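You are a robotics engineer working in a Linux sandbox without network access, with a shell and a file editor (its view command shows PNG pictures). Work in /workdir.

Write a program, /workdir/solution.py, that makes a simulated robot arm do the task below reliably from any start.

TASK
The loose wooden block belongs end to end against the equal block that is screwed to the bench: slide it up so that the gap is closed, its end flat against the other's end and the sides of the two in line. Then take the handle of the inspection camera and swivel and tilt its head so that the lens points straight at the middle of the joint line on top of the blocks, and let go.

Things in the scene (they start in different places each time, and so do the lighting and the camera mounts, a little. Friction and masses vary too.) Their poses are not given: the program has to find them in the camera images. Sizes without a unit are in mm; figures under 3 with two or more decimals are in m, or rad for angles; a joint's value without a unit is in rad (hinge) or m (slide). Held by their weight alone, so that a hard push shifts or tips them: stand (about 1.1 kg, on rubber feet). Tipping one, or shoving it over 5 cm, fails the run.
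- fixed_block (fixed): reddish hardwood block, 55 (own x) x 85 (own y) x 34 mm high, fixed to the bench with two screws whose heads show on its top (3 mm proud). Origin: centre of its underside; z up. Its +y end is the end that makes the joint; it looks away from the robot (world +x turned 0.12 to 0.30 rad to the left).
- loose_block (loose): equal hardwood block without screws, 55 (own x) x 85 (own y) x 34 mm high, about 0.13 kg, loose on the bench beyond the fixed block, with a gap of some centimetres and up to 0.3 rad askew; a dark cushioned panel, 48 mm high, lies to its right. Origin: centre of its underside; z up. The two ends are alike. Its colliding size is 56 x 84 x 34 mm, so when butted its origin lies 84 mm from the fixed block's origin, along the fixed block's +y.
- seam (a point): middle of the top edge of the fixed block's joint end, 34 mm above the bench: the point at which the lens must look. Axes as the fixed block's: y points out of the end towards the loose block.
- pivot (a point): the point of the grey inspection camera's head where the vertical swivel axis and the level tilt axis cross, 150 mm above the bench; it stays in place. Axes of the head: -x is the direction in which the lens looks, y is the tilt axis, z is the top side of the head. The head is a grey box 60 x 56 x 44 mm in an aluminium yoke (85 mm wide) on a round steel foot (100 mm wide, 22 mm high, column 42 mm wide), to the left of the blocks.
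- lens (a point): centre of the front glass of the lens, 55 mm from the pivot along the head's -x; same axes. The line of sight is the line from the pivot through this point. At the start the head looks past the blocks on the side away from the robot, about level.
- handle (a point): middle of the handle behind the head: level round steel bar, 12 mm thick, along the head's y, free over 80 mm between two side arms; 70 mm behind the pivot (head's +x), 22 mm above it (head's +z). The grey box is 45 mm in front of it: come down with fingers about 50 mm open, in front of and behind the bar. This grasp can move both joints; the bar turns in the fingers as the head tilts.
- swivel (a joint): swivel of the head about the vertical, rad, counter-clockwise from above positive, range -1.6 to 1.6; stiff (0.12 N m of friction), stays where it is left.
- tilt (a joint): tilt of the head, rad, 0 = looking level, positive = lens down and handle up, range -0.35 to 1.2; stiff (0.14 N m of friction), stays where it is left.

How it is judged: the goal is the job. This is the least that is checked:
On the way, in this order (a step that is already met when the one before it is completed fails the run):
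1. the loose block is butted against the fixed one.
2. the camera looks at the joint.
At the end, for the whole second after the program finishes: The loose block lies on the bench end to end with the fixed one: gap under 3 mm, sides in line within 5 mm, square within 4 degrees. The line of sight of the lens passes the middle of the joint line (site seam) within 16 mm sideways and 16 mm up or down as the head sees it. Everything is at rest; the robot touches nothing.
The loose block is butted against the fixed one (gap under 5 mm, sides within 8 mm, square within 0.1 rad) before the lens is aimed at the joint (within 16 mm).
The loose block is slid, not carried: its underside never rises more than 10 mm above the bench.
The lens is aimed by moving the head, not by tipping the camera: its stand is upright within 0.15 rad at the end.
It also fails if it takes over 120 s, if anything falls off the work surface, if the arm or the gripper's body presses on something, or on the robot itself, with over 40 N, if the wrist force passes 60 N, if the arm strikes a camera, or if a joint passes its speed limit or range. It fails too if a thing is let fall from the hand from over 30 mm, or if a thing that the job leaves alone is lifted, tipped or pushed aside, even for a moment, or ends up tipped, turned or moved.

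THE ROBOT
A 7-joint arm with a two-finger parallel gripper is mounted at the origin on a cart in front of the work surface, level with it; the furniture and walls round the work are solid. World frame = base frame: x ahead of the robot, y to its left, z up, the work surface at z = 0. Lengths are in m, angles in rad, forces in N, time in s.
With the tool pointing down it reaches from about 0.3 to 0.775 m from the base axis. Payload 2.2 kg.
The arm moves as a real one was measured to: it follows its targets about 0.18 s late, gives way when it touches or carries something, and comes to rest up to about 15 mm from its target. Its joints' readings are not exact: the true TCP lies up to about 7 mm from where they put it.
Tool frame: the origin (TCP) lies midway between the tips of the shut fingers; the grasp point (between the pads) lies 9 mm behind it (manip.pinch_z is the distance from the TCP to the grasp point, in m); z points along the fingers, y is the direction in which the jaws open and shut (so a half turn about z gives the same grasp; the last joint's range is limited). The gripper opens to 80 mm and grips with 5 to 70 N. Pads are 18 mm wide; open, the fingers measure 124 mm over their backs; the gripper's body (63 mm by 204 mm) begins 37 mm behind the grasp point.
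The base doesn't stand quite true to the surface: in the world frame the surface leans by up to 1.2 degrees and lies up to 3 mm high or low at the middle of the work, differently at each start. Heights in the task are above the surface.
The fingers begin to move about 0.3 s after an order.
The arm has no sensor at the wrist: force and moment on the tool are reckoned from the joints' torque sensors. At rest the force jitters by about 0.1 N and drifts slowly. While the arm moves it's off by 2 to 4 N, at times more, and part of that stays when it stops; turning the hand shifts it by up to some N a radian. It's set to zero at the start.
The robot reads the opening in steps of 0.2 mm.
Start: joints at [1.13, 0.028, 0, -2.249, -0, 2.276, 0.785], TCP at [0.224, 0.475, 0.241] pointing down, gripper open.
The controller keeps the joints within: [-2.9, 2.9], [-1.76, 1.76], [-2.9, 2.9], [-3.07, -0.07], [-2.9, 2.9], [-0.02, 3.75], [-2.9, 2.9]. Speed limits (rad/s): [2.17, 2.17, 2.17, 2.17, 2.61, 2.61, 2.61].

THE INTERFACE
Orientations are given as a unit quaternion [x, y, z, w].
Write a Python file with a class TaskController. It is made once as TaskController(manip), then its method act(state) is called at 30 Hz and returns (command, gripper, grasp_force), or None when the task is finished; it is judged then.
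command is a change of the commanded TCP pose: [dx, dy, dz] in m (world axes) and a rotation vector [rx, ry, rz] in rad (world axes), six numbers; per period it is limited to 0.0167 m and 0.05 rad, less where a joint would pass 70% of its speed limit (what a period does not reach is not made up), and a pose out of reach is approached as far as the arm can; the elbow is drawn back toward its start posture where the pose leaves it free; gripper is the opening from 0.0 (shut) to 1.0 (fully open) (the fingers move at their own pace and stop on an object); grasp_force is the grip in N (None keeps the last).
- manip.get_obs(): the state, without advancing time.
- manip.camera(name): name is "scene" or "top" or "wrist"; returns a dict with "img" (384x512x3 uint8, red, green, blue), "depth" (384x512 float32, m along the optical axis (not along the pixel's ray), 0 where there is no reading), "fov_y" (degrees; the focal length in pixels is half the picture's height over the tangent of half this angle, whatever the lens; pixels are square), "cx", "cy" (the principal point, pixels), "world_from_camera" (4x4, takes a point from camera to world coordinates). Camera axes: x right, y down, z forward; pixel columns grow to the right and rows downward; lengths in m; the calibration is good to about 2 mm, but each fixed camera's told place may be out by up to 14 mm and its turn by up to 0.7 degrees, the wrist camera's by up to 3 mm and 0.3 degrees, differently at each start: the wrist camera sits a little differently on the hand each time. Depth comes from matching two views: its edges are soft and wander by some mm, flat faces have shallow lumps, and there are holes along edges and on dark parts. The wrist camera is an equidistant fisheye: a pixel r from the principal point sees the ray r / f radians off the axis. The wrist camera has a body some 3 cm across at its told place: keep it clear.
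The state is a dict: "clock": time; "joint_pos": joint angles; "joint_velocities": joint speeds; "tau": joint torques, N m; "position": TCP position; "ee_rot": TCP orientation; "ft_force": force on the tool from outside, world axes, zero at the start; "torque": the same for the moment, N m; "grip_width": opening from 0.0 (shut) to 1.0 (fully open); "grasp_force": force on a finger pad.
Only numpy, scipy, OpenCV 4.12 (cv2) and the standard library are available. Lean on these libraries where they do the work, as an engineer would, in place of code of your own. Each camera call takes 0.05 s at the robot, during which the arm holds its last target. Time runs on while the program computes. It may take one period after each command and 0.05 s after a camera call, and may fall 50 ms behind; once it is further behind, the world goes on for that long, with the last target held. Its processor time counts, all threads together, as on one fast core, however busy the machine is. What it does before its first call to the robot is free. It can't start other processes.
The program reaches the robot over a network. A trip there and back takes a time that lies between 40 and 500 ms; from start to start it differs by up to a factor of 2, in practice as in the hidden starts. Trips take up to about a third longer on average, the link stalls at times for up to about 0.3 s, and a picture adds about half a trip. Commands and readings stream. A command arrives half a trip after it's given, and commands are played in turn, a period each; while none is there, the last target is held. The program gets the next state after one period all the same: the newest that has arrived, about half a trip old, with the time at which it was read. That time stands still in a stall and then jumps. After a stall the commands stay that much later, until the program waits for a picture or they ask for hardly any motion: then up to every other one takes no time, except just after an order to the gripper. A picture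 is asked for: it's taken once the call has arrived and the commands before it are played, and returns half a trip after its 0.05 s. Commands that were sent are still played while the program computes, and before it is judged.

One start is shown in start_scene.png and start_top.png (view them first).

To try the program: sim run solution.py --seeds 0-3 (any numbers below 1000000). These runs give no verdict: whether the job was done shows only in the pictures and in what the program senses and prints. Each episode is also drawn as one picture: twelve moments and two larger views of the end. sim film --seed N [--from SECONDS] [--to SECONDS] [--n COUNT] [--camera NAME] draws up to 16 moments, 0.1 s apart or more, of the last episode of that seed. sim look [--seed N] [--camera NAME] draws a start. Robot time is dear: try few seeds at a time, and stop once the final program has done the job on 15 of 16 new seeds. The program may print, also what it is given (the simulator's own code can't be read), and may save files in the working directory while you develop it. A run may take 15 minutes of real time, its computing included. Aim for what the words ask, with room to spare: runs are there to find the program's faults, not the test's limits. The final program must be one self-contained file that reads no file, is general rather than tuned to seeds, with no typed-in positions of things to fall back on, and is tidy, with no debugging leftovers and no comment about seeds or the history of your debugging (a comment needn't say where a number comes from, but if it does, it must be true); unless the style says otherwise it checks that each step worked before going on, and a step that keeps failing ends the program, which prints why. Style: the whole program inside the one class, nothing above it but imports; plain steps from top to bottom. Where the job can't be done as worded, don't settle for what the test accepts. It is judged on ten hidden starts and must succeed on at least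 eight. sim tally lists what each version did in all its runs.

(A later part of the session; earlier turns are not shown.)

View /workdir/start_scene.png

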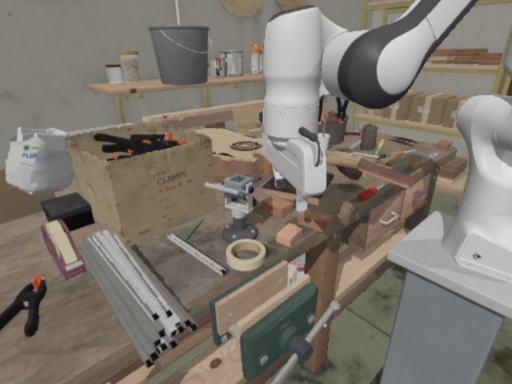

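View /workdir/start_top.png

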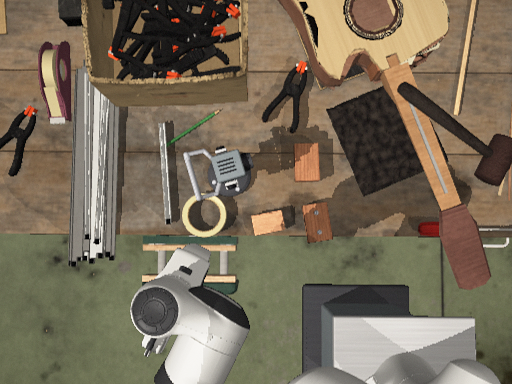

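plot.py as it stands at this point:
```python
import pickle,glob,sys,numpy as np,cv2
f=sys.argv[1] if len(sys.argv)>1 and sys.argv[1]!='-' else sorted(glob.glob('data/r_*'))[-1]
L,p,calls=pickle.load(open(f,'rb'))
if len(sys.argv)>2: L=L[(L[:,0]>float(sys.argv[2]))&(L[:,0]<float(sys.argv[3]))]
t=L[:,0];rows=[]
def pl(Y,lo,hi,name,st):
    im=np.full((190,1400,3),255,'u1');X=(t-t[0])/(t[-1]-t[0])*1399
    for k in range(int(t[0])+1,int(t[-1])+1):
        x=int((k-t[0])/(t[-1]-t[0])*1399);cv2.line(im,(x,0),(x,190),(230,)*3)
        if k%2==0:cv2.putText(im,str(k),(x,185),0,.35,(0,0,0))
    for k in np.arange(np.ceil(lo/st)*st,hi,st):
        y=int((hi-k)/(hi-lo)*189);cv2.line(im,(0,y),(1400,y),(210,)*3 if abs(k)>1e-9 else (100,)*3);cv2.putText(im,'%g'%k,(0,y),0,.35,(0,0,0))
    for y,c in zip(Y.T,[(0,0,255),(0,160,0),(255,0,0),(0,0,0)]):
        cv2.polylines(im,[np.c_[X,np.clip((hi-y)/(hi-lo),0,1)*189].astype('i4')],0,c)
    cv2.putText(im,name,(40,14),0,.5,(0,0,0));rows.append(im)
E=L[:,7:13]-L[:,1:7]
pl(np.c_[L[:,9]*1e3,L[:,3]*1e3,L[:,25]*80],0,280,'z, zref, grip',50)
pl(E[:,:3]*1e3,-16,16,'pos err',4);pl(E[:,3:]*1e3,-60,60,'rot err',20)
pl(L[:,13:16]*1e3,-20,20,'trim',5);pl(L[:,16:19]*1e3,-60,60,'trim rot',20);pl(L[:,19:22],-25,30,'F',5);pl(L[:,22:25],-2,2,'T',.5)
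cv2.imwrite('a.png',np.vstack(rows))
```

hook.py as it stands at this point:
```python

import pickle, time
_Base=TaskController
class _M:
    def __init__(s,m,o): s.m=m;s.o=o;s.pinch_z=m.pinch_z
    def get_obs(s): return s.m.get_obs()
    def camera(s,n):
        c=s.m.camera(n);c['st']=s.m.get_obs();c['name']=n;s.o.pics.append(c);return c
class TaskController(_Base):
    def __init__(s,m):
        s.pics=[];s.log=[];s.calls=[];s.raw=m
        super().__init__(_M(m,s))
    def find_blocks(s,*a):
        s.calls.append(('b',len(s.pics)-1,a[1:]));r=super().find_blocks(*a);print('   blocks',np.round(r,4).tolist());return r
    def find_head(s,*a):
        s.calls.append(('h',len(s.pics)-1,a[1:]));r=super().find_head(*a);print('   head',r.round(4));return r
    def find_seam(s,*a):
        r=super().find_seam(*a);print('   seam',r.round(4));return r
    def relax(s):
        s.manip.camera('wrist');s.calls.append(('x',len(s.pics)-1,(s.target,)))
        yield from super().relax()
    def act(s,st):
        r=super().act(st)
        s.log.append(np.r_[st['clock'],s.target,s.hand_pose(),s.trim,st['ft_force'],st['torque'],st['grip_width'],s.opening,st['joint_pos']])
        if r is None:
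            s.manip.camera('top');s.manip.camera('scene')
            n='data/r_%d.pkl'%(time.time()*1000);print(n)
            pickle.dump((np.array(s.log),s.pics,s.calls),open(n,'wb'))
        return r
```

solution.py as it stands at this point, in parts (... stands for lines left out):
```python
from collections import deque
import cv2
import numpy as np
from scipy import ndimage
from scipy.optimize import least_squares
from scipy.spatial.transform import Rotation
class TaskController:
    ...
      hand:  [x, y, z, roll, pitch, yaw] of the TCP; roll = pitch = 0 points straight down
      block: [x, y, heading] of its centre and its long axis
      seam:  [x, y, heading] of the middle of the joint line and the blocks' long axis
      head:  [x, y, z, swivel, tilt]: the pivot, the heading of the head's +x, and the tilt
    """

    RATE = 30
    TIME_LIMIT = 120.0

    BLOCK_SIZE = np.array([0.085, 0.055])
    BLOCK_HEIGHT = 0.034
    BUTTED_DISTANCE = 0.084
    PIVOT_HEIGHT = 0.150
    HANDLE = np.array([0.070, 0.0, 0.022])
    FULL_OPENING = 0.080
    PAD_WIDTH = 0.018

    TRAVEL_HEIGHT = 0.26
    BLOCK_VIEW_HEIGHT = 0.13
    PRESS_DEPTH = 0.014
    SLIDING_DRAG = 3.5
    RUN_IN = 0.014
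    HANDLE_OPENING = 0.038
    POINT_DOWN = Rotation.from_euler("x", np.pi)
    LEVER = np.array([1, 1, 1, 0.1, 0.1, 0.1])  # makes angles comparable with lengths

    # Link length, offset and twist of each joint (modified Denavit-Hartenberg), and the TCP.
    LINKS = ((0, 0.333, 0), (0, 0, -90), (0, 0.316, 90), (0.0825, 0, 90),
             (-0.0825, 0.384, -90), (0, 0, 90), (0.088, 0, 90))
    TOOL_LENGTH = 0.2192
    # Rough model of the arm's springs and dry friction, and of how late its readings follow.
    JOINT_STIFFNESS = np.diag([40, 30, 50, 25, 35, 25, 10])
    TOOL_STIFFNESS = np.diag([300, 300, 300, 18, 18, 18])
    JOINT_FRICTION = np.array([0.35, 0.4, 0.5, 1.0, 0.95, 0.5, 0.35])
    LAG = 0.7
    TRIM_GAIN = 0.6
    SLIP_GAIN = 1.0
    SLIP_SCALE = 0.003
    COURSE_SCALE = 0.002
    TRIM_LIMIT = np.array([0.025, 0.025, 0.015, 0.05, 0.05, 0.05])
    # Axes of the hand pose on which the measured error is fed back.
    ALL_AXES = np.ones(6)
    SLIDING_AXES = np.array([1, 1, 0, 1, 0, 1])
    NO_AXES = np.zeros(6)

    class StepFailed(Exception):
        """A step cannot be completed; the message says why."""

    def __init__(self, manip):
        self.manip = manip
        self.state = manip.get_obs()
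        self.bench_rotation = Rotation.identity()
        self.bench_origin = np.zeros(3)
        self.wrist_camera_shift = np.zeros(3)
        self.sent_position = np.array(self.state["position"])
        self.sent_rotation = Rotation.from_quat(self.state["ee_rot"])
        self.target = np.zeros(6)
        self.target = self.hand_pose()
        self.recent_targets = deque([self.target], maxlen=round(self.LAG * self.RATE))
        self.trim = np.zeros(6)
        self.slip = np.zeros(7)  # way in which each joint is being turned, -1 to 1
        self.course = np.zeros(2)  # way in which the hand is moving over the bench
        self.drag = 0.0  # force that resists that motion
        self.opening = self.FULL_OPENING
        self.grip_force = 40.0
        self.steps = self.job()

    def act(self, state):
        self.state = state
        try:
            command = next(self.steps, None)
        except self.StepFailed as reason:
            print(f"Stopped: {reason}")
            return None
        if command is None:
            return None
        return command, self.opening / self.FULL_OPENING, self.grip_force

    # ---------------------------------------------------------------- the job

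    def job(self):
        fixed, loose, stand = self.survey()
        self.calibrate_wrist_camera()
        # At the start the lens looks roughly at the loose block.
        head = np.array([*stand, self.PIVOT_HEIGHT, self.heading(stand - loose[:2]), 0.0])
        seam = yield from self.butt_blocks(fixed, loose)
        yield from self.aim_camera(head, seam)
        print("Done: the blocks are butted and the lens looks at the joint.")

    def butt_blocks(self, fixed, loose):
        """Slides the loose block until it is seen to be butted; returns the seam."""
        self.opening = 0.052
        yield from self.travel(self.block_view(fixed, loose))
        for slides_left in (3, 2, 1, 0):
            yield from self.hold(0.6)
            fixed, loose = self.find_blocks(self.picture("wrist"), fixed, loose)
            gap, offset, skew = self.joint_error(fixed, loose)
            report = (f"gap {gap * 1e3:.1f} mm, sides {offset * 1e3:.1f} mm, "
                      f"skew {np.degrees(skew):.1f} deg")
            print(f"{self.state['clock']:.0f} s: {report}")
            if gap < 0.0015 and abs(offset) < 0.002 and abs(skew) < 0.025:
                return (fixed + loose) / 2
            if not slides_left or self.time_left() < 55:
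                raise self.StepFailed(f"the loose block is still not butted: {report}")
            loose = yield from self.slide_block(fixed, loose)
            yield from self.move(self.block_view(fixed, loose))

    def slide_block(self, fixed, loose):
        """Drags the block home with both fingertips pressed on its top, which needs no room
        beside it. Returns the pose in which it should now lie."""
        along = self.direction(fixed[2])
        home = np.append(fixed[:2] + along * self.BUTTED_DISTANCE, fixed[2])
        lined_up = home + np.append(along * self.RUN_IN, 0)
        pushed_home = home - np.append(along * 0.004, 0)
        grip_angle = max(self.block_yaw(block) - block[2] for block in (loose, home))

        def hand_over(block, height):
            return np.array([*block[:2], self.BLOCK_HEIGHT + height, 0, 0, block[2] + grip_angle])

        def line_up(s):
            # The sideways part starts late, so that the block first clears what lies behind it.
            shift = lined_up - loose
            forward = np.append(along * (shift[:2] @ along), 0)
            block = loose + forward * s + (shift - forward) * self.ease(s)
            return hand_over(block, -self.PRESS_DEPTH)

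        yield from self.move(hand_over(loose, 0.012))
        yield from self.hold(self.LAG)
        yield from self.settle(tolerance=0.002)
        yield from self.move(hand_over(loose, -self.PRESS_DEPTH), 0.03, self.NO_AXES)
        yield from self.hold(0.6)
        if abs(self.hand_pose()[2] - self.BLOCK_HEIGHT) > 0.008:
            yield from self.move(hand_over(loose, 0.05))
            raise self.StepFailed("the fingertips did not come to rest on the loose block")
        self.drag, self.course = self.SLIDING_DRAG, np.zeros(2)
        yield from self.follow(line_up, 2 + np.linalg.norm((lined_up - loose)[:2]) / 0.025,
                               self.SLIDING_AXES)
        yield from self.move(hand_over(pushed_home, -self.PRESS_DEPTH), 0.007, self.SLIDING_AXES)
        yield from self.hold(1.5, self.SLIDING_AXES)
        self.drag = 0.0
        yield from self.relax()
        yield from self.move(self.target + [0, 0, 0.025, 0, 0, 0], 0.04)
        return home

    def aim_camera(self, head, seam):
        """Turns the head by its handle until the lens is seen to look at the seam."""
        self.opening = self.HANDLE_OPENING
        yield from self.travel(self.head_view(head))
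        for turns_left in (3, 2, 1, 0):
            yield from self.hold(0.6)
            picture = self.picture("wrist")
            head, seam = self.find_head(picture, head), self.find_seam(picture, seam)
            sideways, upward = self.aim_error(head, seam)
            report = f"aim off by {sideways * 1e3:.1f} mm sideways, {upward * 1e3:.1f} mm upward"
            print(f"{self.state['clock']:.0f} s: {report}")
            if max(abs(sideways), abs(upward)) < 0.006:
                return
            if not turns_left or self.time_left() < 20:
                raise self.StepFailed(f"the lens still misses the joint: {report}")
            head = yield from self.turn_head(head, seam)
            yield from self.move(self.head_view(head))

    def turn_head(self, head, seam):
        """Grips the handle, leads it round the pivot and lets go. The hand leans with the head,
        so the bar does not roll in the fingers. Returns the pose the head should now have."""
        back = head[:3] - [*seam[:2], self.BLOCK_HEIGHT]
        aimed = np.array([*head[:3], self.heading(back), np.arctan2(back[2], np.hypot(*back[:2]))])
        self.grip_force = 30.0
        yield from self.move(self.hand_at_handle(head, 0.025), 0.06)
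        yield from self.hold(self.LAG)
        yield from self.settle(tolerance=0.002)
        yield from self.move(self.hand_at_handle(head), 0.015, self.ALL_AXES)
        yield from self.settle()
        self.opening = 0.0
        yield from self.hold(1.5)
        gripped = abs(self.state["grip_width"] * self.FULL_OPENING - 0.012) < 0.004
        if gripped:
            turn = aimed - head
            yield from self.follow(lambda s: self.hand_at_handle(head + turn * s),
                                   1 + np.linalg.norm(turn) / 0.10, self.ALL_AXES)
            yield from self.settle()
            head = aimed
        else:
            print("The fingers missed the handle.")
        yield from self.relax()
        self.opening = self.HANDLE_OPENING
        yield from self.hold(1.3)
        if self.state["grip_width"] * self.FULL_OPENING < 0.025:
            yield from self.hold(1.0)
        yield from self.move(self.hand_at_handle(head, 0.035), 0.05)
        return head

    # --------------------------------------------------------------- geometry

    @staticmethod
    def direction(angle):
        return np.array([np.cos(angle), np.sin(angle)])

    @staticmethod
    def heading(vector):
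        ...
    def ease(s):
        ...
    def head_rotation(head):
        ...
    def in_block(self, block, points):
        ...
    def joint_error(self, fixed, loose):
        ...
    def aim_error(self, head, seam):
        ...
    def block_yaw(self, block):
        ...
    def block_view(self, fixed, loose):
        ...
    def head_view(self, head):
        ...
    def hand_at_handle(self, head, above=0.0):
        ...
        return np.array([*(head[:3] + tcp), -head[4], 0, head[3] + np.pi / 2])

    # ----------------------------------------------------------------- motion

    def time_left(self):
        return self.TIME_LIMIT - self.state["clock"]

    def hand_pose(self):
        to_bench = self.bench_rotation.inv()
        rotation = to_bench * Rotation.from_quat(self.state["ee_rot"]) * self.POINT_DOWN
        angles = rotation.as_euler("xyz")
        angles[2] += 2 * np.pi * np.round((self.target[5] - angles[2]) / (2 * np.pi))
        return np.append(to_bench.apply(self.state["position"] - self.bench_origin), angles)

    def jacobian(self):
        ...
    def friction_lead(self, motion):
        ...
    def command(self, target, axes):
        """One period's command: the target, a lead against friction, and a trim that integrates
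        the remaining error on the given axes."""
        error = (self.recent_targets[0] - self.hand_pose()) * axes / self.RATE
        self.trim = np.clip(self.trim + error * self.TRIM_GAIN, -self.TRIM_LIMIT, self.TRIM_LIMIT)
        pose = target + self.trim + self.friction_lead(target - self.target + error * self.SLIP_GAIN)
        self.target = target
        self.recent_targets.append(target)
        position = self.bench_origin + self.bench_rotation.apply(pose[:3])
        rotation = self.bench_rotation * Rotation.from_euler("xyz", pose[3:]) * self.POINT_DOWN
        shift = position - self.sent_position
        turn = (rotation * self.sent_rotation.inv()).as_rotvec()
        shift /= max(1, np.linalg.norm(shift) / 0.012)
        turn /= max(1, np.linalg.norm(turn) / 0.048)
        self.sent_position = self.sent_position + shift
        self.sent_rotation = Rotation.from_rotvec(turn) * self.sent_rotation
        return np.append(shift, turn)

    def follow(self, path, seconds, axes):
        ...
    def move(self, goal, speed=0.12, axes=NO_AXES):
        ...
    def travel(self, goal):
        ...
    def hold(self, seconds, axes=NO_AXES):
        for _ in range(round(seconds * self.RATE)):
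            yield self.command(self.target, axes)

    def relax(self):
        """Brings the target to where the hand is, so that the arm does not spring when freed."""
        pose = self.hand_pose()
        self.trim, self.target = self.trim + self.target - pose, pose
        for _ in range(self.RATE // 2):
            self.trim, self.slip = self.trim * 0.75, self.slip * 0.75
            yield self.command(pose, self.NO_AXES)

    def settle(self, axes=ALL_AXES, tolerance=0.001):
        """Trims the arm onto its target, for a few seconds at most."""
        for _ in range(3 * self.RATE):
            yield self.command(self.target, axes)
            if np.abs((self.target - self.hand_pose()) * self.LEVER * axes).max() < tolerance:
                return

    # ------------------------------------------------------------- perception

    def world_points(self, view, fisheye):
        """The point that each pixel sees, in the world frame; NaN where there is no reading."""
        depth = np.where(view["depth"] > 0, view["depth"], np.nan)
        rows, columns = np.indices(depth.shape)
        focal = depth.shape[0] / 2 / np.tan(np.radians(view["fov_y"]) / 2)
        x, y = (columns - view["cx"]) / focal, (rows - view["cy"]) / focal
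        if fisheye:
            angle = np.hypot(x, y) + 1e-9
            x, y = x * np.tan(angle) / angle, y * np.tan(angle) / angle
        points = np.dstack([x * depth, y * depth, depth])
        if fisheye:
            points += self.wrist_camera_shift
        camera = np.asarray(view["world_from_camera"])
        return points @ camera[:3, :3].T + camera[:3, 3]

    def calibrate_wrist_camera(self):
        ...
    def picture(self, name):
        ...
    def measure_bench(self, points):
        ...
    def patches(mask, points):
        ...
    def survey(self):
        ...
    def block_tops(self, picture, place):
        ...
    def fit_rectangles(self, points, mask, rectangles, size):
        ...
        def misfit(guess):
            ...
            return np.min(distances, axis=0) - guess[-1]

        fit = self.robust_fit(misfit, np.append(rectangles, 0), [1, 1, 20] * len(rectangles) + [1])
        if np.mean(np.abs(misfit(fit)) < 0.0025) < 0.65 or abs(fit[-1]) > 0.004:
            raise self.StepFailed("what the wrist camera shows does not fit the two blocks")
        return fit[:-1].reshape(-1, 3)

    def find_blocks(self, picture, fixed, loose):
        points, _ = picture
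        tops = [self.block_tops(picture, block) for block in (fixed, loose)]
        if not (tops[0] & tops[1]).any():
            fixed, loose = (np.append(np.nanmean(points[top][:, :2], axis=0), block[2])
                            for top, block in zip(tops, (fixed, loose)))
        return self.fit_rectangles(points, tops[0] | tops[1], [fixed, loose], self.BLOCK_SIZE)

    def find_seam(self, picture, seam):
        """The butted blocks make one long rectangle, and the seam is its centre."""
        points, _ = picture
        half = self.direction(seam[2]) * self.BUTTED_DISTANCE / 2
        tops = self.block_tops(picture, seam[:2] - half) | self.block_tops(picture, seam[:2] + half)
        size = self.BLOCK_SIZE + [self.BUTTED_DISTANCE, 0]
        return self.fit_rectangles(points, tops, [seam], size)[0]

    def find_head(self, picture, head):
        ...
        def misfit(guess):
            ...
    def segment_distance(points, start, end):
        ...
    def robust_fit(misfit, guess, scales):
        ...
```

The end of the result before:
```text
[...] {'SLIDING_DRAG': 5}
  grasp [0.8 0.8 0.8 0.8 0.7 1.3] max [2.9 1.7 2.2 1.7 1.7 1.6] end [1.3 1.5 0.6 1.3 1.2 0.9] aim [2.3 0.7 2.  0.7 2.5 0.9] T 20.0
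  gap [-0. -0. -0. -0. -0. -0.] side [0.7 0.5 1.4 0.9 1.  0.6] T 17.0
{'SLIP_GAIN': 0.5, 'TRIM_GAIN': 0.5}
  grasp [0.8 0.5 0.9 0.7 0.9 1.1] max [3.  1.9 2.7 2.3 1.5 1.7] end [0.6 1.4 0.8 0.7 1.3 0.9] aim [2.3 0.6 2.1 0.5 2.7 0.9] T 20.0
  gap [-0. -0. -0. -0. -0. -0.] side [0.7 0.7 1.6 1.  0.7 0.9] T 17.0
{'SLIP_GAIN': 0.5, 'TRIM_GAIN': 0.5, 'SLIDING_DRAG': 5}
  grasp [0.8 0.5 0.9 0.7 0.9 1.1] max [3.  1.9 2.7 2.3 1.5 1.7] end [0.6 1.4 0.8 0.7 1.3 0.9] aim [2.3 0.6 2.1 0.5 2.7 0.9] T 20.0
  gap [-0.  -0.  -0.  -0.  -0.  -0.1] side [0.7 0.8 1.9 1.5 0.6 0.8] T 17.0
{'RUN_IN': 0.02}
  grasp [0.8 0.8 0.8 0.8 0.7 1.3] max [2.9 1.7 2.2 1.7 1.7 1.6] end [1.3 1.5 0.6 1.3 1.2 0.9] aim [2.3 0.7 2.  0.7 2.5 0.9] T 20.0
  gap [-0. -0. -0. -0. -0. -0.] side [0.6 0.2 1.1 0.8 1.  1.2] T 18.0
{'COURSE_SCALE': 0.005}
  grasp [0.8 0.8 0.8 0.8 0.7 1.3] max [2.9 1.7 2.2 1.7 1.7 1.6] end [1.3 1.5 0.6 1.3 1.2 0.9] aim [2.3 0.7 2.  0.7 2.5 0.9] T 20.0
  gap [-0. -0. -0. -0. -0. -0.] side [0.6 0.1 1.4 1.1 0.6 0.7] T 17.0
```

```bash
cd /workdir; python3 - <<'E'
h=open('hook.py').read()
a=h.index("    def relax");b=h.index("    def act(")
open('hook.py','w').write(h[:a]+h[b:])
E
sed -i 's/c=p\[1\];from/c=p[2];from/' arc.py
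cat solution.py hook.py > dev.py; sim run dev.py --seeds 1-3; python3 arc.py 3; python3 plot.py
```

View /workdir/a.png

```text
seed 1: ran (68.43 s, 0.72 s of it while the program computed)
  peaks (forces smoothed over 0.04 s; joint_speed as a share of its limit): {'wrist_N': 11.6, 'joint_speed': 0.66}
  printed:
       blocks [[0.3924, 0.1975, 0.2989], [0.507, 0.2404, 0.2378]]
    6 s: gap 38.1 mm, sides 7.2 mm, skew -3.5 deg
       blocks [[0.3929, 0.1973, 0.2966], [0.4739, 0.2189, 0.3139]]
    20 s: gap -0.3 mm, sides -3.0 mm, skew 1.0 deg
       blocks [[0.3929, 0.1971, 0.2941], [0.4728, 0.2195, 0.2911]]
    34 s: gap -1.1 mm, sides -1.7 mm, skew -0.2 deg
       head [0.5094 0.3733 0.1503 1.7465 0.0961]
       seam [0.4374 0.2098 0.2754]
    42 s: aim off by 99.5 mm sideways, -101.5 mm upward
       head [0.5092 0.3701 0.1501 1.178  0.5589]
       seam [0.4372 0.2085 0.2668]
    64 s: aim off by 4.6 mm sideways, -4.7 mm upward
    Done: the blocks are butted and the lens looks at the joint.
    data/r_1799220457241.pkl
seed 2: ran (69.51 s, 0.68 s of it while the program computed)
  peaks (forces smoothed over 0.04 s; joint_speed as a share of its limit): {'wrist_N': 13.01, 'joint_speed': 0.65}
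  printed:
       blocks [[0.3777, 0.1771, 0.1462], [0.5102, 0.1973, -0.1261]]
    6 s: gap 50.1 mm, sides 0.7 mm, skew -15.6 deg
       blocks [[0.3784, 0.178, 0.1446], [0.4603, 0.1883, 0.1321]]
    21 s: gap -1.5 mm, sides -1.6 mm, skew -0.7 deg
       head [0.4954 0.3894 0.1508 1.6946 0.0646]
       seam [0.4241 0.1843 0.1217]
    29 s: aim off by 96.1 mm sideways, -104.0 mm upward
       head [0.5006 0.3816 0.1507 1.2508 0.4919]
       seam [0.4243 0.184  0.1253]
    50 s: aim off by 10.3 mm sideways, -2.9 mm upward
       head [0.5011 0.3817 0.1506 1.2048 0.4979]
       seam [0.424  0.1841 0.1216]
    65 s: aim off by 1.3 mm sideways, -1.1 mm upward
    Done: the blocks are butted and the lens looks at the joint.
    data/r_1799220464008.pkl
seed 3: ran (57.46 s, 0.57 s of it while the program computed)
  peaks (forces smoothed over 0.04 s; joint_speed as a share of its limit): {'wrist_N': 12.94, 'joint_speed': 0.67}
  printed:
       blocks [[0.369, 0.1761, 0.2277], [0.4857, 0.2158, 0.0278]]
    6 s: gap 38.7 mm, sides 12.3 mm, skew -11.5 deg
       blocks [[0.3688, 0.1768, 0.2286], [0.4498, 0.1953, 0.2254]]
    20 s: gap -0.9 mm, sides -0.4 mm, skew -0.2 deg
       head [0.5194 0.3733 0.1501 1.7669 0.0436]
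       seam [0.413  0.1851 0.2145]
    27 s: aim off by 141.0 mm sideways, -108.9 mm upward
       head [0.5174 0.3681 0.1499 1.0567 0.4963]
       seam [0.414  0.1856 0.2168]
    53 s: aim off by 0.4 mm sideways, -2.1 mm upward
    Done: the blocks are butted and the lens looks at the joint.
    data/r_1799220432685.pkl
seed 1 drawn, picture: /workdir/pics/film_13_1.png
seed 2 drawn, picture: /workdir/pics/film_13_2.png
seed 3 drawn, picture: /workdir/pics/film_13_3.png
3 run
data/r_1799220432685.pkl
  finger mid y -0.5 x 9.3
  rad [ 1.8  2.7  2.   0.7 -1.4 -3.8 -4.5 -4.  -2.4 -1.7 -1.6 -2. ]
  tan [-0.3  0.7 -0.7 -4.3 -6.3 -5.9 -2.3  2.1  3.3  2.6  2.6  0.7]
  tlt [ 0.2 -0.  -1.3 -1.7 -1.4 -1.8 -2.2 -2.4 -1.7 -0.8 -0.7 -1.3]
  pit [ 4.  2. -0.  4.  7.  5.  1. -3. -8. -1. -4. -6.]
  Fz  [-3.3 -2.4 -1.6 -2.1 -0.8  0.1 -3.  -3.6 -4.7 -5.5 -4.5 -1.6]
data/r_1799220457241.pkl
  finger mid y -2.7 x 7.7
  rad [ 0.1  1.2  1.   1.2  0.  -2.2 -3.6 -3.5 -2.5 -1.9 -1.2 -1.6]
  tan [ 0.6  0.7  0.4 -2.6 -4.9 -5.8 -3.1  0.6  2.5  3.3  2.7  1. ]
  tlt [ 0.1 -0.1 -1.5 -2.  -1.7 -1.8 -2.1 -2.3 -1.6 -1.  -0.7 -1.1]
  pit [-1. -1. -3.  2.  7.  6. -2. -6. -6. -8.  7.  7.]
  Fz  [ 4.6  1.5  2.4  1.4  1.  -0.   0.5 -0.1 -0.  -2.5 -3.3  1. ]
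data/r_1799220464008.pkl
  finger mid y -0.3 x 6.6
  rad [ 0.6  1.7  1.5  1.8  1.1 -1.2 -2.5 -3.  -2.8 -2.2 -1.4 -3. ]
  tan [ 0.2  0.6  0.  -2.5 -4.6 -5.4 -5.2 -2.6 -1.2 -0.2  1.3 -5.2]
  tlt [-0.3 -0.8 -1.6 -2.4 -1.7 -1.4 -1.5 -1.3 -1.1 -0.5 -0.   0.1]
  pit [-1. -1. -4.  0.  5.  2.  0.  2.  3.  3.  1.  3.]
  Fz  [ 1.9 -0.4  1.2  1.5 -0.4 -1.4 -0.9 -0.3  0.  -0.6 -1.9  0.3]
  rad [1.3 1.1 1.1 1.1 1.2 1.2 1.2 1.  0.9 0.9 1.  1. ]
  tan [-0.6 -0.5 -0.6 -0.3  0.1  0.3  0.4  0.2 -0.2 -0.4 -0.1 -0.1]
  tlt [ 1.2  0.8  0.9  0.8  0.4  0.  -0.1 -0.   0.2  0.3  0.3  0.3]
  pit [ 7.  6.  6.  3. -1.  1.  2. -0. -2. -3. -3. -3.]
  Fz  [-3.7  1.2  1.4  1.7  1.4  1.8  0.6  0.4  0.5  0.8  0.6  1.4]
```

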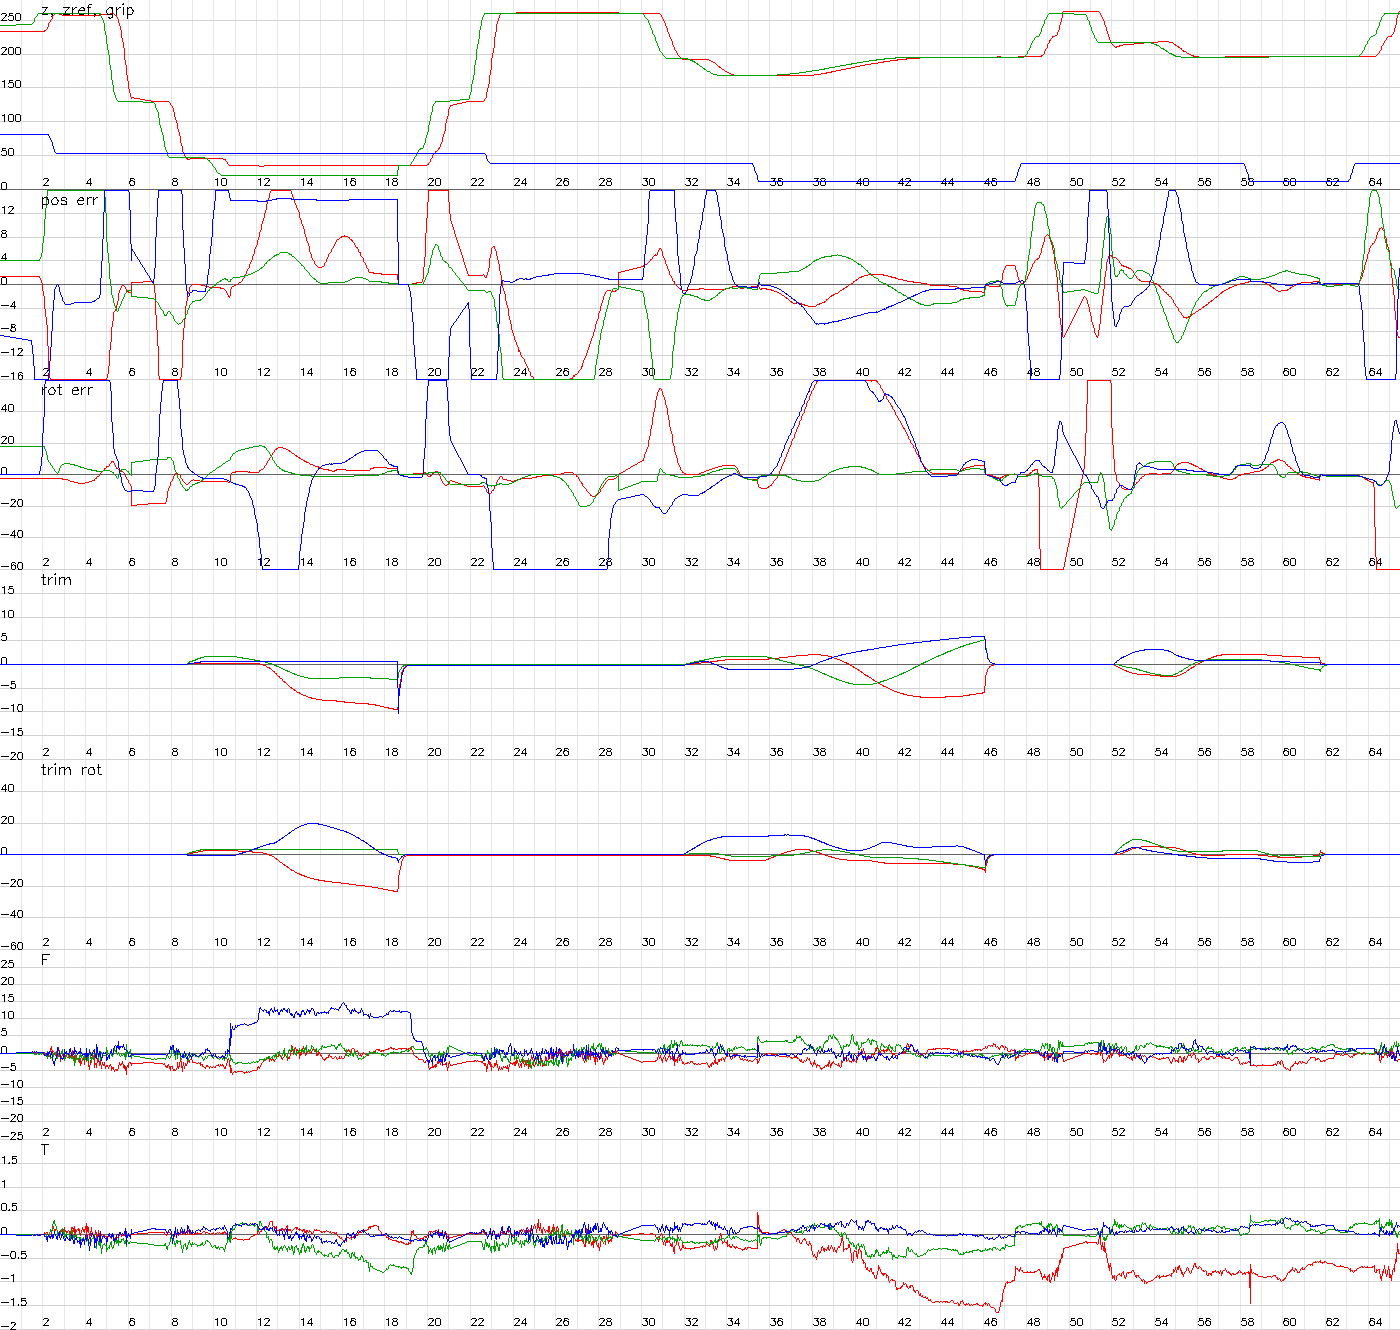

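```bash
cd /workdir; sim film --seed 2 --from 35 --to 50 --n 12 --camera wrist; sim film --seed 2 --from 36 --to 50 --n 4 --camera scene
```

```text
picture: /workdir/pics/part_0_2.png
picture: /workdir/pics/part_1_2.png
```

View /workdir/pics/part_0_2.png

View /workdir/pics/part_1_2.png

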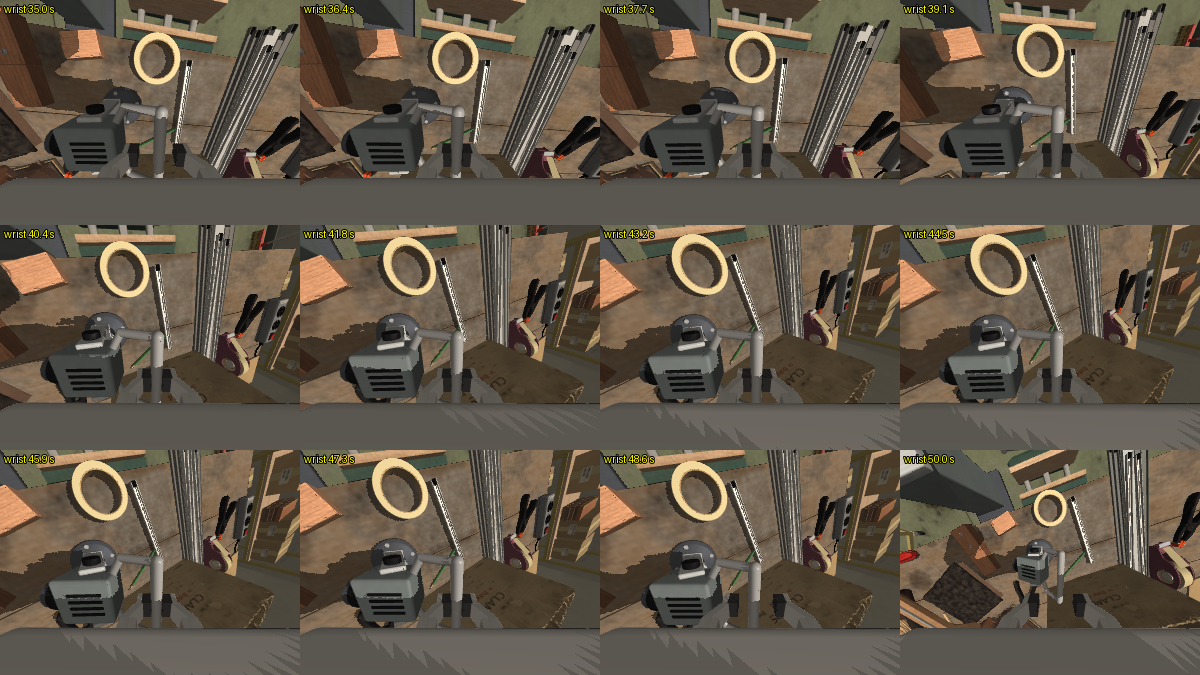

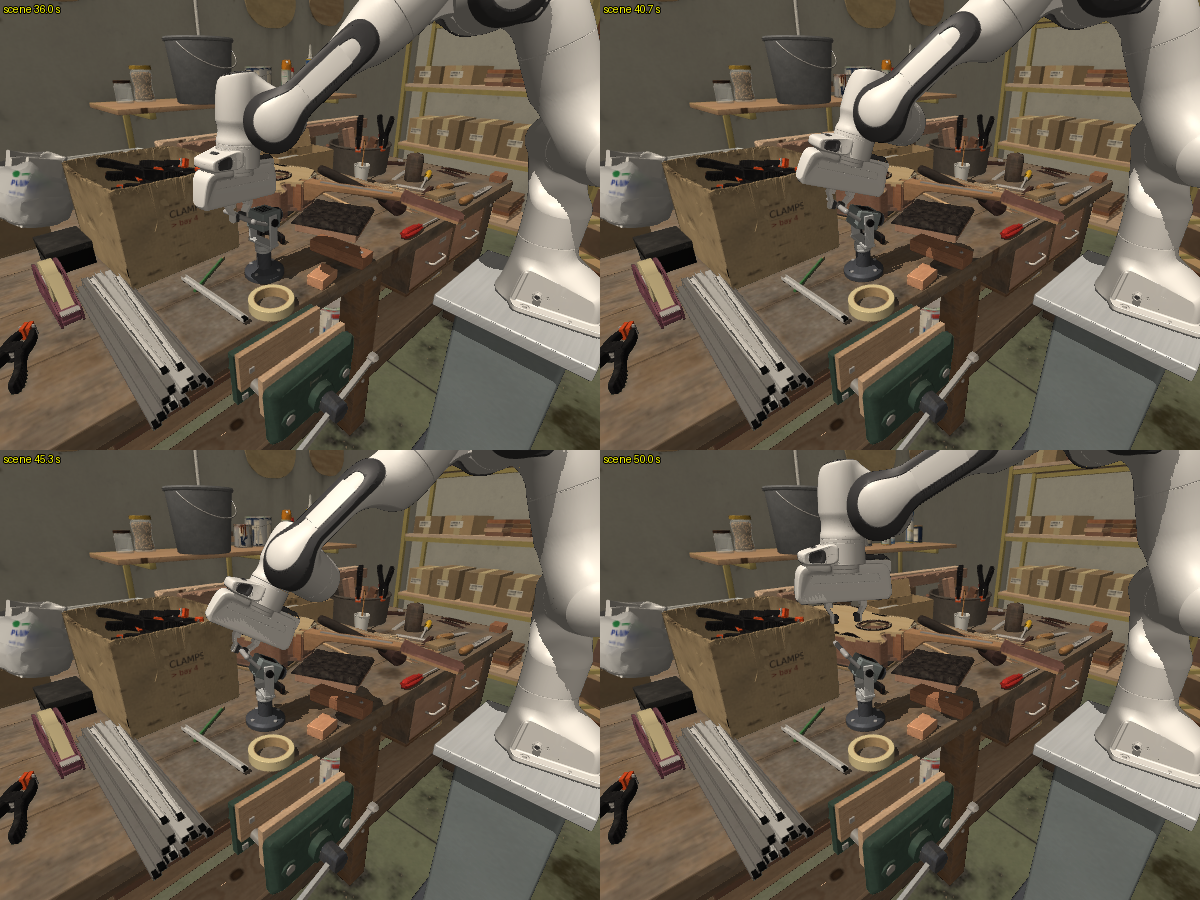

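```bash
cd /workdir; python3 - <<'E'
s=open('solution.py').read()
a=s.index("    RATE = 30");b=s.index("    # --------------------------------------------------------------- geometry")
s=s[:a]+'''    RATE = 30
    TIME_LIMIT = 120.0

    # The things and the gripper.
    BLOCK_SIZE = np.array([0.085, 0.055])
    BLOCK_HEIGHT = 0.034
    BUTTED_DISTANCE = 0.084
    PIVOT_HEIGHT = 0.150
    HANDLE = np.array([0.070, 0.0, 0.022])
    HANDLE_THICKNESS = 0.012
    FULL_OPENING = 0.080
    PAD_WIDTH = 0.018

    # How the job is done.
    TRAVEL_HEIGHT = 0.26
    BLOCK_VIEW_HEIGHT = 0.13
    SLIDING_OPENING = 0.052
    PRESS_DEPTH = 0.014  # target below the block's top: the arm's give makes the pressing force
    SLIDING_DRAG = 3.5
    RUN_IN = 0.014  # the block is lined up this far from home
    HANDLE_OPENING = 0.038
    GRIP_FORCE = 30.0
    TURN_SPEED = 0.07
    JOINT_WANTED = np.array([0.001, 0.002, 0.025])  # gap, sides, skew
    JOINT_NEEDED = np.array([0.001, 0.0035, 0.045])
    AIM_WANTED = 0.006

    # Link length, offset and twist of each joint (modified Denavit-Hartenberg), and the tool.
    LINKS = ((0, 0.333, 0), (0, 0, -90), (0, 0.316, 90), (0.0825, 0, 90),
             (-0.0825, 0.384, -90), (0, 0, 90), (0.088, 0, 90))
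    TOOL_LENGTH = 0.2192
    POINT_DOWN = Rotation.from_euler("x", np.pi)

    # Rough model of the arm's springs and dry friction, and of how late its readings follow.
    JOINT_STIFFNESS = np.diag([40, 30, 50, 25, 35, 25, 10])
    TOOL_STIFFNESS = np.diag([300, 300, 300, 18, 18, 18])
    JOINT_FRICTION = np.array([0.35, 0.4, 0.5, 1.0, 0.95, 0.5, 0.35])
    SLIP_SCALE = 0.003  # joint motion over which its friction builds up
    COURSE_SCALE = 0.002  # hand motion over which the block's drag builds up
    LAG = 0.7

    # Feedback of the measured hand pose, and the axes on which it may act.
    TRIM_GAIN = 0.6
    TRIM_LIMIT = np.array([0.025, 0.025, 0.015, 0.05, 0.05, 0.05])
    LEVER = np.array([1, 1, 1, 0.1, 0.1, 0.1])  # makes angles comparable with lengths
    ALL_AXES = np.ones(6)
    SLIDING_AXES = np.array([1, 1, 0, 1, 0, 1])
    NO_AXES = np.zeros(6)

    class StepFailed(Exception):
        """A step cannot be completed; the message says why."""

'''+s[s.index("    def __init__"):s.index("    def job(")].replace("        self.grip_force = 40.0\n","").replace("self.grip_force","self.GRIP_FORCE")+'''    def job(self):
        yield from self.look(self.calibrate_wrist_camera, wait=0)
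        fixed, loose, stand = yield from self.look(self.survey, wait=0)
        # At the start the lens looks roughly at the loose block.
        head = np.array([*stand, self.PIVOT_HEIGHT, self.heading(stand - loose[:2]), 0.0])
        seam = yield from self.butt_blocks(fixed, loose)
        yield from self.aim_camera(head, seam)
        print("Done: the blocks are butted and the lens looks at the joint.")

    def butt_blocks(self, fixed, loose):
        """Slides the loose block until it is seen to be butted; returns the seam."""
        self.opening = self.SLIDING_OPENING
        yield from self.travel(self.block_view(fixed, loose))
        for slides_left in (3, 2, 1, 0):
            fixed, loose = yield from self.look(self.find_blocks, fixed, loose)
            gap, sides, skew = self.joint_error(fixed, loose)
            report = (f"gap {gap * 1e3:.1f} mm, sides {sides * 1e3:.1f} mm, "
                      f"skew {np.degrees(skew):.1f} deg")
            print(f"{self.state['clock']:.0f} s: {report}")
            last_look = not slides_left or self.time_left() < 60
            allowed = self.JOINT_NEEDED if last_look else self.JOINT_WANTED
            if np.all([gap, abs(sides), abs(skew)] < allowed):
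                return (fixed + loose) / 2
            if last_look:
                raise self.StepFailed(f"the loose block is still not butted: {report}")
            loose = yield from self.slide_block(fixed, loose)
            yield from self.move(self.block_view(fixed, loose))

    def slide_block(self, fixed, loose):
        """Drags the block home with both fingertips pressed on its top, which needs no room
        beside it. Returns the pose in which it should now lie."""
        along = np.append(self.direction(fixed[2]), 0)
        home = fixed + along * self.BUTTED_DISTANCE
        shift = home + along * self.RUN_IN - loose
        forward = along * (shift @ along)
        hand_angle = max(self.block_yaw(block) - block[2] for block in (loose, home))

        def hand_over(block, height=-self.PRESS_DEPTH):
            return np.array([*block[:2], self.BLOCK_HEIGHT + height, 0, 0, block[2] + hand_angle])

        def line_up(s):
            # The sideways part starts late, so that the block first clears what lies behind it.
            return hand_over(loose + forward * s + (shift - forward) * self.ease(s))

        yield from self.approach(hand_over(loose, 0.012), 0.12)
        yield from self.move(hand_over(loose), 0.03)
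        yield from self.hold(self.LAG)
        if abs(self.hand_pose()[2] - self.BLOCK_HEIGHT) < 0.008:
            self.drag, self.course = self.SLIDING_DRAG, np.zeros(2)
            yield from self.follow(line_up, 2 + np.linalg.norm(shift[:2]) / 0.025,
                                   self.SLIDING_AXES)
            # Leading it a little past home presses the two ends flat together.
            yield from self.move(hand_over(home - along * 0.004), 0.007, self.SLIDING_AXES)
            yield from self.hold(1.5, self.SLIDING_AXES)
            self.drag, loose = 0.0, home
        else:
            print("The fingertips did not come to rest on the loose block.")
        yield from self.relax()
        yield from self.move(self.target + [0, 0, 0.025, 0, 0, 0], 0.04)
        return loose

    def aim_camera(self, head, seam):
        """Turns the head by its handle until the lens is seen to look at the seam."""
        self.opening = self.HANDLE_OPENING
        yield from self.travel(self.head_view(head))
        for turns_left in (3, 2, 1, 0):
            head, seam = yield from self.look(self.find_head_and_seam, head, seam)
            sideways, upward = self.aim_error(head, seam)
            report = f"aim off by {sideways * 1e3:.1f} mm sideways, {upward * 1e3:.1f} mm upward"
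            print(f"{self.state['clock']:.0f} s: {report}")
            if max(abs(sideways), abs(upward)) < self.AIM_WANTED:
                return
            if not turns_left or self.time_left() < 25:
                raise self.StepFailed(f"no more tries to aim the lens: {report}")
            head = yield from self.turn_head(head, seam)
            yield from self.move(self.head_view(head))

    def turn_head(self, head, seam):
        """Grips the handle, leads it round the pivot and lets go. The hand leans with the head,
        so the bar does not roll in the fingers. Returns the pose the head should now have."""
        back = head[:3] - [*seam[:2], self.BLOCK_HEIGHT]
        aimed = np.array([*head[:3], self.heading(back), np.arctan2(back[2], np.hypot(*back[:2]))])
        turn = aimed - head
        yield from self.approach(self.hand_at_handle(head, 0.025), 0.06)
        yield from self.move(self.hand_at_handle(head), 0.015, self.ALL_AXES)
        yield from self.settle(0.001)
        yield from self.set_fingers(0.0, lambda width: width < self.HANDLE_THICKNESS + 0.004)
        if abs(self.finger_width() - self.HANDLE_THICKNESS) < 0.004:
            yield from self.follow(lambda s: self.hand_at_handle(head + turn * s),
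                                   1 + np.linalg.norm(turn) / self.TURN_SPEED, self.ALL_AXES)
            yield from self.settle(0.001)
            head = aimed
        else:
            print("The fingers missed the handle.")
        yield from self.relax()
        yield from self.set_fingers(self.HANDLE_OPENING, lambda width: width > 0.03)
        if self.finger_width() < 0.03:
            raise self.StepFailed("the fingers do not let go of the handle")
        yield from self.move(self.hand_at_handle(head, 0.035), 0.05)
        return head

'''+s[b:]
def rep(a,b,n=1):
    global s
    assert s.count(a)==n,(a,s.count(a));s=s.replace(a,b)
rep("""        pose = target + self.trim + self.friction_lead(target - self.target + error * self.SLIP_GAIN)
""","""        pose = target + self.trim + self.friction_lead(target - self.target + error)
""")
rep("    def hand_pose(self):",'''    def finger_width(self):
        return self.state["grip_width"] * self.FULL_OPENING

    def hand_pose(self):''')
rep("def settle(self, axes=ALL_AXES, tolerance=0.001):","def settle(self, tolerance):")
rep("""            yield self.command(self.target, axes)
            if np.abs((self.target - self.hand_pose()) * self.LEVER * axes).max() < tolerance:
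                return
""",'''            yield self.command(self.target, self.ALL_AXES)
            if np.abs((self.target - self.hand_pose()) * self.LEVER).max() < tolerance:
                return

    def approach(self, goal, speed):
        """Comes to rest accurately at a pose just clear of a thing."""
        yield from self.move(goal, speed)
        yield from self.hold(self.LAG)
        yield from self.settle(0.002)

    def set_fingers(self, opening, arrived):
        """Orders an opening and waits, for a few seconds at most, until arrived(width)."""
        self.opening = opening
        for _ in range(3 * self.RATE):
            yield self.command(self.target, self.NO_AXES)
            if arrived(self.finger_width()):
                break
        yield from self.hold(0.3)
''')
rep("    def world_points(",'''    def look(self, find, *guesses, wait=0.6):
        """Lets the arm come to rest and measures something, with a new picture if that fails."""
        for tries_left in (2, 1, 0):
            yield from self.hold(wait)
            try:
                return find(*guesses)
            except self.StepFailed:
                if not tries_left:
                    raise

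    def world_points(''')
rep('''    def find_blocks(self, picture, fixed, loose):
        points, _ = picture
''','''    def find_blocks(self, fixed, loose):
        picture = self.picture("wrist")
        points, _ = picture
''')
rep("    def find_seam(",'''    def find_head_and_seam(self, head, seam):
        """Both come from one picture, so that errors of the arm's pose drop out of the aim."""
        picture = self.picture("wrist")
        return self.find_head(picture, head), self.find_seam(picture, seam)

    def find_seam(''')
open('solution.py','w').write(s)
h=open('hook.py').read()
h=h.replace("('b',len(s.pics)-1,a[1:])","('b',len(s.pics),a)")
open('hook.py','w').write(h)
E
cat solution.py hook.py > dev.py; sim run dev.py --seeds 5-8; python3 arc.py 4 | grep -v -e Fz -e pit
```

```text
seed 5: ran (72.28 s, 0.56 s of it while the program computed)
  peaks (forces smoothed over 0.04 s; joint_speed as a share of its limit): {'wrist_N': 13.58, 'joint_speed': 0.65}
  printed:
       blocks [[0.4084, 0.1925, 0.1756], [0.5266, 0.2259, -0.0993]]
    6 s: gap 38.2 mm, sides 12.2 mm, skew -15.8 deg
       blocks [[0.408, 0.1928, 0.1708], [0.4914, 0.2067, 0.1719]]
    20 s: gap 0.5 mm, sides -0.4 mm, skew 0.1 deg
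       head [0.4833 0.398  0.1511 1.7125 0.1412]
       seam [0.4536 0.2005 0.1618]
    28 s: aim off by 57.3 mm sideways, -89.1 mm upward
       head [0.4903 0.3952 0.1512 1.454  0.5065]
       seam [0.4529 0.2    0.1565]
    50 s: aim off by 14.4 mm sideways, -6.3 mm upward
       head [0.4904 0.395  0.1511 1.3927 0.5198]
       seam [0.4526 0.1999 0.1675]
    68 s: aim off by 2.6 mm sideways, -3.0 mm upward
    Done: the blocks are butted and the lens looks at the joint.
    data/r_1799220829400.pkl
seed 6: ran (87.89 s, 0.42 s of it while the program computed)
  peaks (forces smoothed over 0.04 s; joint_speed as a share of its limit): {'wrist_N': 11.38, 'joint_speed': 0.66}
  printed:
       blocks [[0.3937, 0.1782, 0.194], [0.5227, 0.1975, 0.0883]]
    6 s: gap 46.3 mm, sides -5.9 mm, skew -6.1 deg
       blocks [[0.3942, 0.179, 0.1951], [0.4768, 0.1923, 0.206]]
    21 s: gap -0.3 mm, sides -2.9 mm, skew 0.6 deg
       blocks [[0.3945, 0.179, 0.1922], [0.4758, 0.1959, 0.1894]]
    34 s: gap -0.9 mm, sides 1.1 mm, skew -0.2 deg
       head [0.5166 0.3744 0.151  1.7276 0.1443]
       seam [0.4398 0.1865 0.1926]
    42 s: aim off by 105.2 mm sideways, -90.8 mm upward
       head [0.5172 0.3683 0.1509 1.2014 0.5455]
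       seam [0.4391 0.1858 0.189 ]
    69 s: aim off by 7.0 mm sideways, 3.0 mm upward
       head [0.5171 0.3682 0.1509 1.1877 0.5332]
       seam [0.4382 0.1859 0.1921]
    84 s: aim off by 5.1 mm sideways, 0.3 mm upward
    Done: the blocks are butted and the lens looks at the joint.
    data/r_1799220880440.pkl
seed 7: ran (49.9 s, 0.33 s of it while the program computed)
  peaks (forces smoothed over 0.04 s; joint_speed as a share of its limit): {'wrist_N': 13.14, 'joint_speed': 0.37}
  printed:
       blocks [[0.3981, 0.1954, 0.1665], [0.5345, 0.2263, 0.3616]]
    6 s: gap 55.6 mm, sides 7.9 mm, skew 11.2 deg
       blocks [[0.3989, 0.1962, 0.1695], [0.4811, 0.208, 0.1747]]
    20 s: gap -1.0 mm, sides -2.3 mm, skew 0.3 deg
       blocks [[0.3985, 0.1959, 0.1661], [0.4813, 0.2134, 0.1966]]
    33 s: gap 0.5 mm, sides 3.6 mm, skew 1.7 deg
       blocks [[0.3982, 0.1959, 0.1614], [0.4826, 0.212, 0.2136]]
    46 s: gap 1.8 mm, sides 2.3 mm, skew 3.0 deg
    Stopped: the loose block is still not butted: gap 1.8 mm, sides 2.3 mm, skew 3.0 deg
    data/r_1799220797172.pkl
seed 8: ran (70.53 s, 0.53 s of it while the program computed)
  peaks (forces smoothed over 0.04 s; joint_speed as a share of its limit): {'wrist_N': 12.13, 'joint_speed': 0.66}
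  printed:
       blocks [[0.3814, 0.1977, 0.2668], [0.4994, 0.2264, 0.1799]]
    6 s: gap 37.4 mm, sides -3.4 mm, skew -5.0 deg
       blocks [[0.3818, 0.1984, 0.2607], [0.4625, 0.2187, 0.275]]
    20 s: gap -0.9 mm, sides -1.3 mm, skew 0.8 deg
       head [ 0.4867  0.3848  0.1509  1.6509 -0.0551]
       seam [0.4263 0.2098 0.2437]
    27 s: aim off by 74.2 mm sideways, -126.1 mm upward
       head [0.4896 0.378  0.1508 1.2523 0.5514]
       seam [0.4269 0.2097 0.2461]
    53 s: aim off by 6.9 mm sideways, -5.4 mm upward
       head [0.4896 0.3781 0.1508 1.227  0.5568]
       seam [0.4275 0.2103 0.2419]
    67 s: aim off by 1.9 mm sideways, -4.6 mm upward
    Done: the blocks are butted and the lens looks at the joint.
    data/r_1799220832710.pkl
seed 5 drawn, picture: /workdir/pics/film_17_5.png
seed 6 drawn, picture: /workdir/pics/film_17_6.png
seed 7 drawn, picture: /workdir/pics/film_17_7.png
seed 8 drawn, picture: /workdir/pics/film_17_8.png
4 run
data/r_1799220797172.pkl
  finger mid y -1.6 x 8.7
data/r_1799220829400.pkl
  finger mid y -0.1 x 7.9
  rad [ 1.2  2.3  2.2  2.   1.8  0.8 -0.2 -0.8 -0.6 -0.4 -0.3 -0.6]
  tan [ 0.1  0.6  0.2 -2.2 -3.1 -4.1 -4.1 -3.7 -2.3 -1.8 -1.6 -2.8]
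  tlt [ 1.5  0.9 -0.6 -1.  -0.3  0.2  0.5  0.5  0.5  0.5  0.5  0.7]
  rad [1.3 1.7 1.7 1.8 1.7 1.6 1.5 1.4 1.3 1.3 1.5 1.6]
  tan [-1.7 -1.7 -1.4 -0.8 -0.5 -0.4 -0.9 -1.2 -1.3 -1.3 -0.9 -1. ]
  tlt [ 1.1  1.6  1.5  0.7  0.  -0.2  0.   0.1  0.1  0.1  0.2  0.4]
data/r_1799220832710.pkl
  finger mid y -2.0 x 8.0
  rad [ 0.8  2.1  1.5  0.6 -0.  -1.1 -2.2 -2.7 -2.2 -1.7 -1.2 -2.3]
  tan [ 0.5  0.6 -0.7 -2.  -2.8 -3.4 -2.9 -1.5  0.3  0.6  0.6 -4.1]
  tlt [ 0.7  0.1 -1.6 -0.9 -0.7 -0.6 -0.8 -1.1 -1.2 -0.8 -0.5 -1. ]
  rad [0.3 0.3 0.3 0.3 0.5 0.4 0.3 0.3 0.3 0.3 0.3 0.3]
  tan [-1.8 -1.6 -1.6 -1.6 -2.1 -1.  -0.4 -0.3 -0.3 -0.2 -0.1 -0.1]
  tlt [ 1.1  1.   1.   0.9  0.4 -0.2 -0.4 -0.5 -0.6 -0.6 -0.5 -0.5]
data/r_1799220880440.pkl
  finger mid y 0.2 x 8.9
  rad [ 0.5  1.1  0.7  0.1 -1.4 -3.1 -3.7 -3.5 -2.3 -1.4 -0.8 -2. ]
  tan [ 0.1  0.5 -0.8 -3.7 -5.  -4.7 -2.4  0.8  1.8  2.3  2.1 -1.5]
  tlt [-1.  -1.  -2.3 -2.  -1.6 -1.7 -2.1 -2.3 -2.  -1.  -0.3 -0.9]
  rad [-0.2 -0.1 -0.1 -0.1 -0.   0.1  0.1  0.2  0.2  0.2  0.2  0.2]
  tan [-2.4 -2.3 -2.3 -2.3 -2.2 -1.7 -1.1 -0.9 -0.9 -0.9 -1.2 -1.2]
  tlt [-0.  -0.  -0.  -0.1  0.3  0.4  0.4  0.5  0.6  0.6  0.6  0.5]
```

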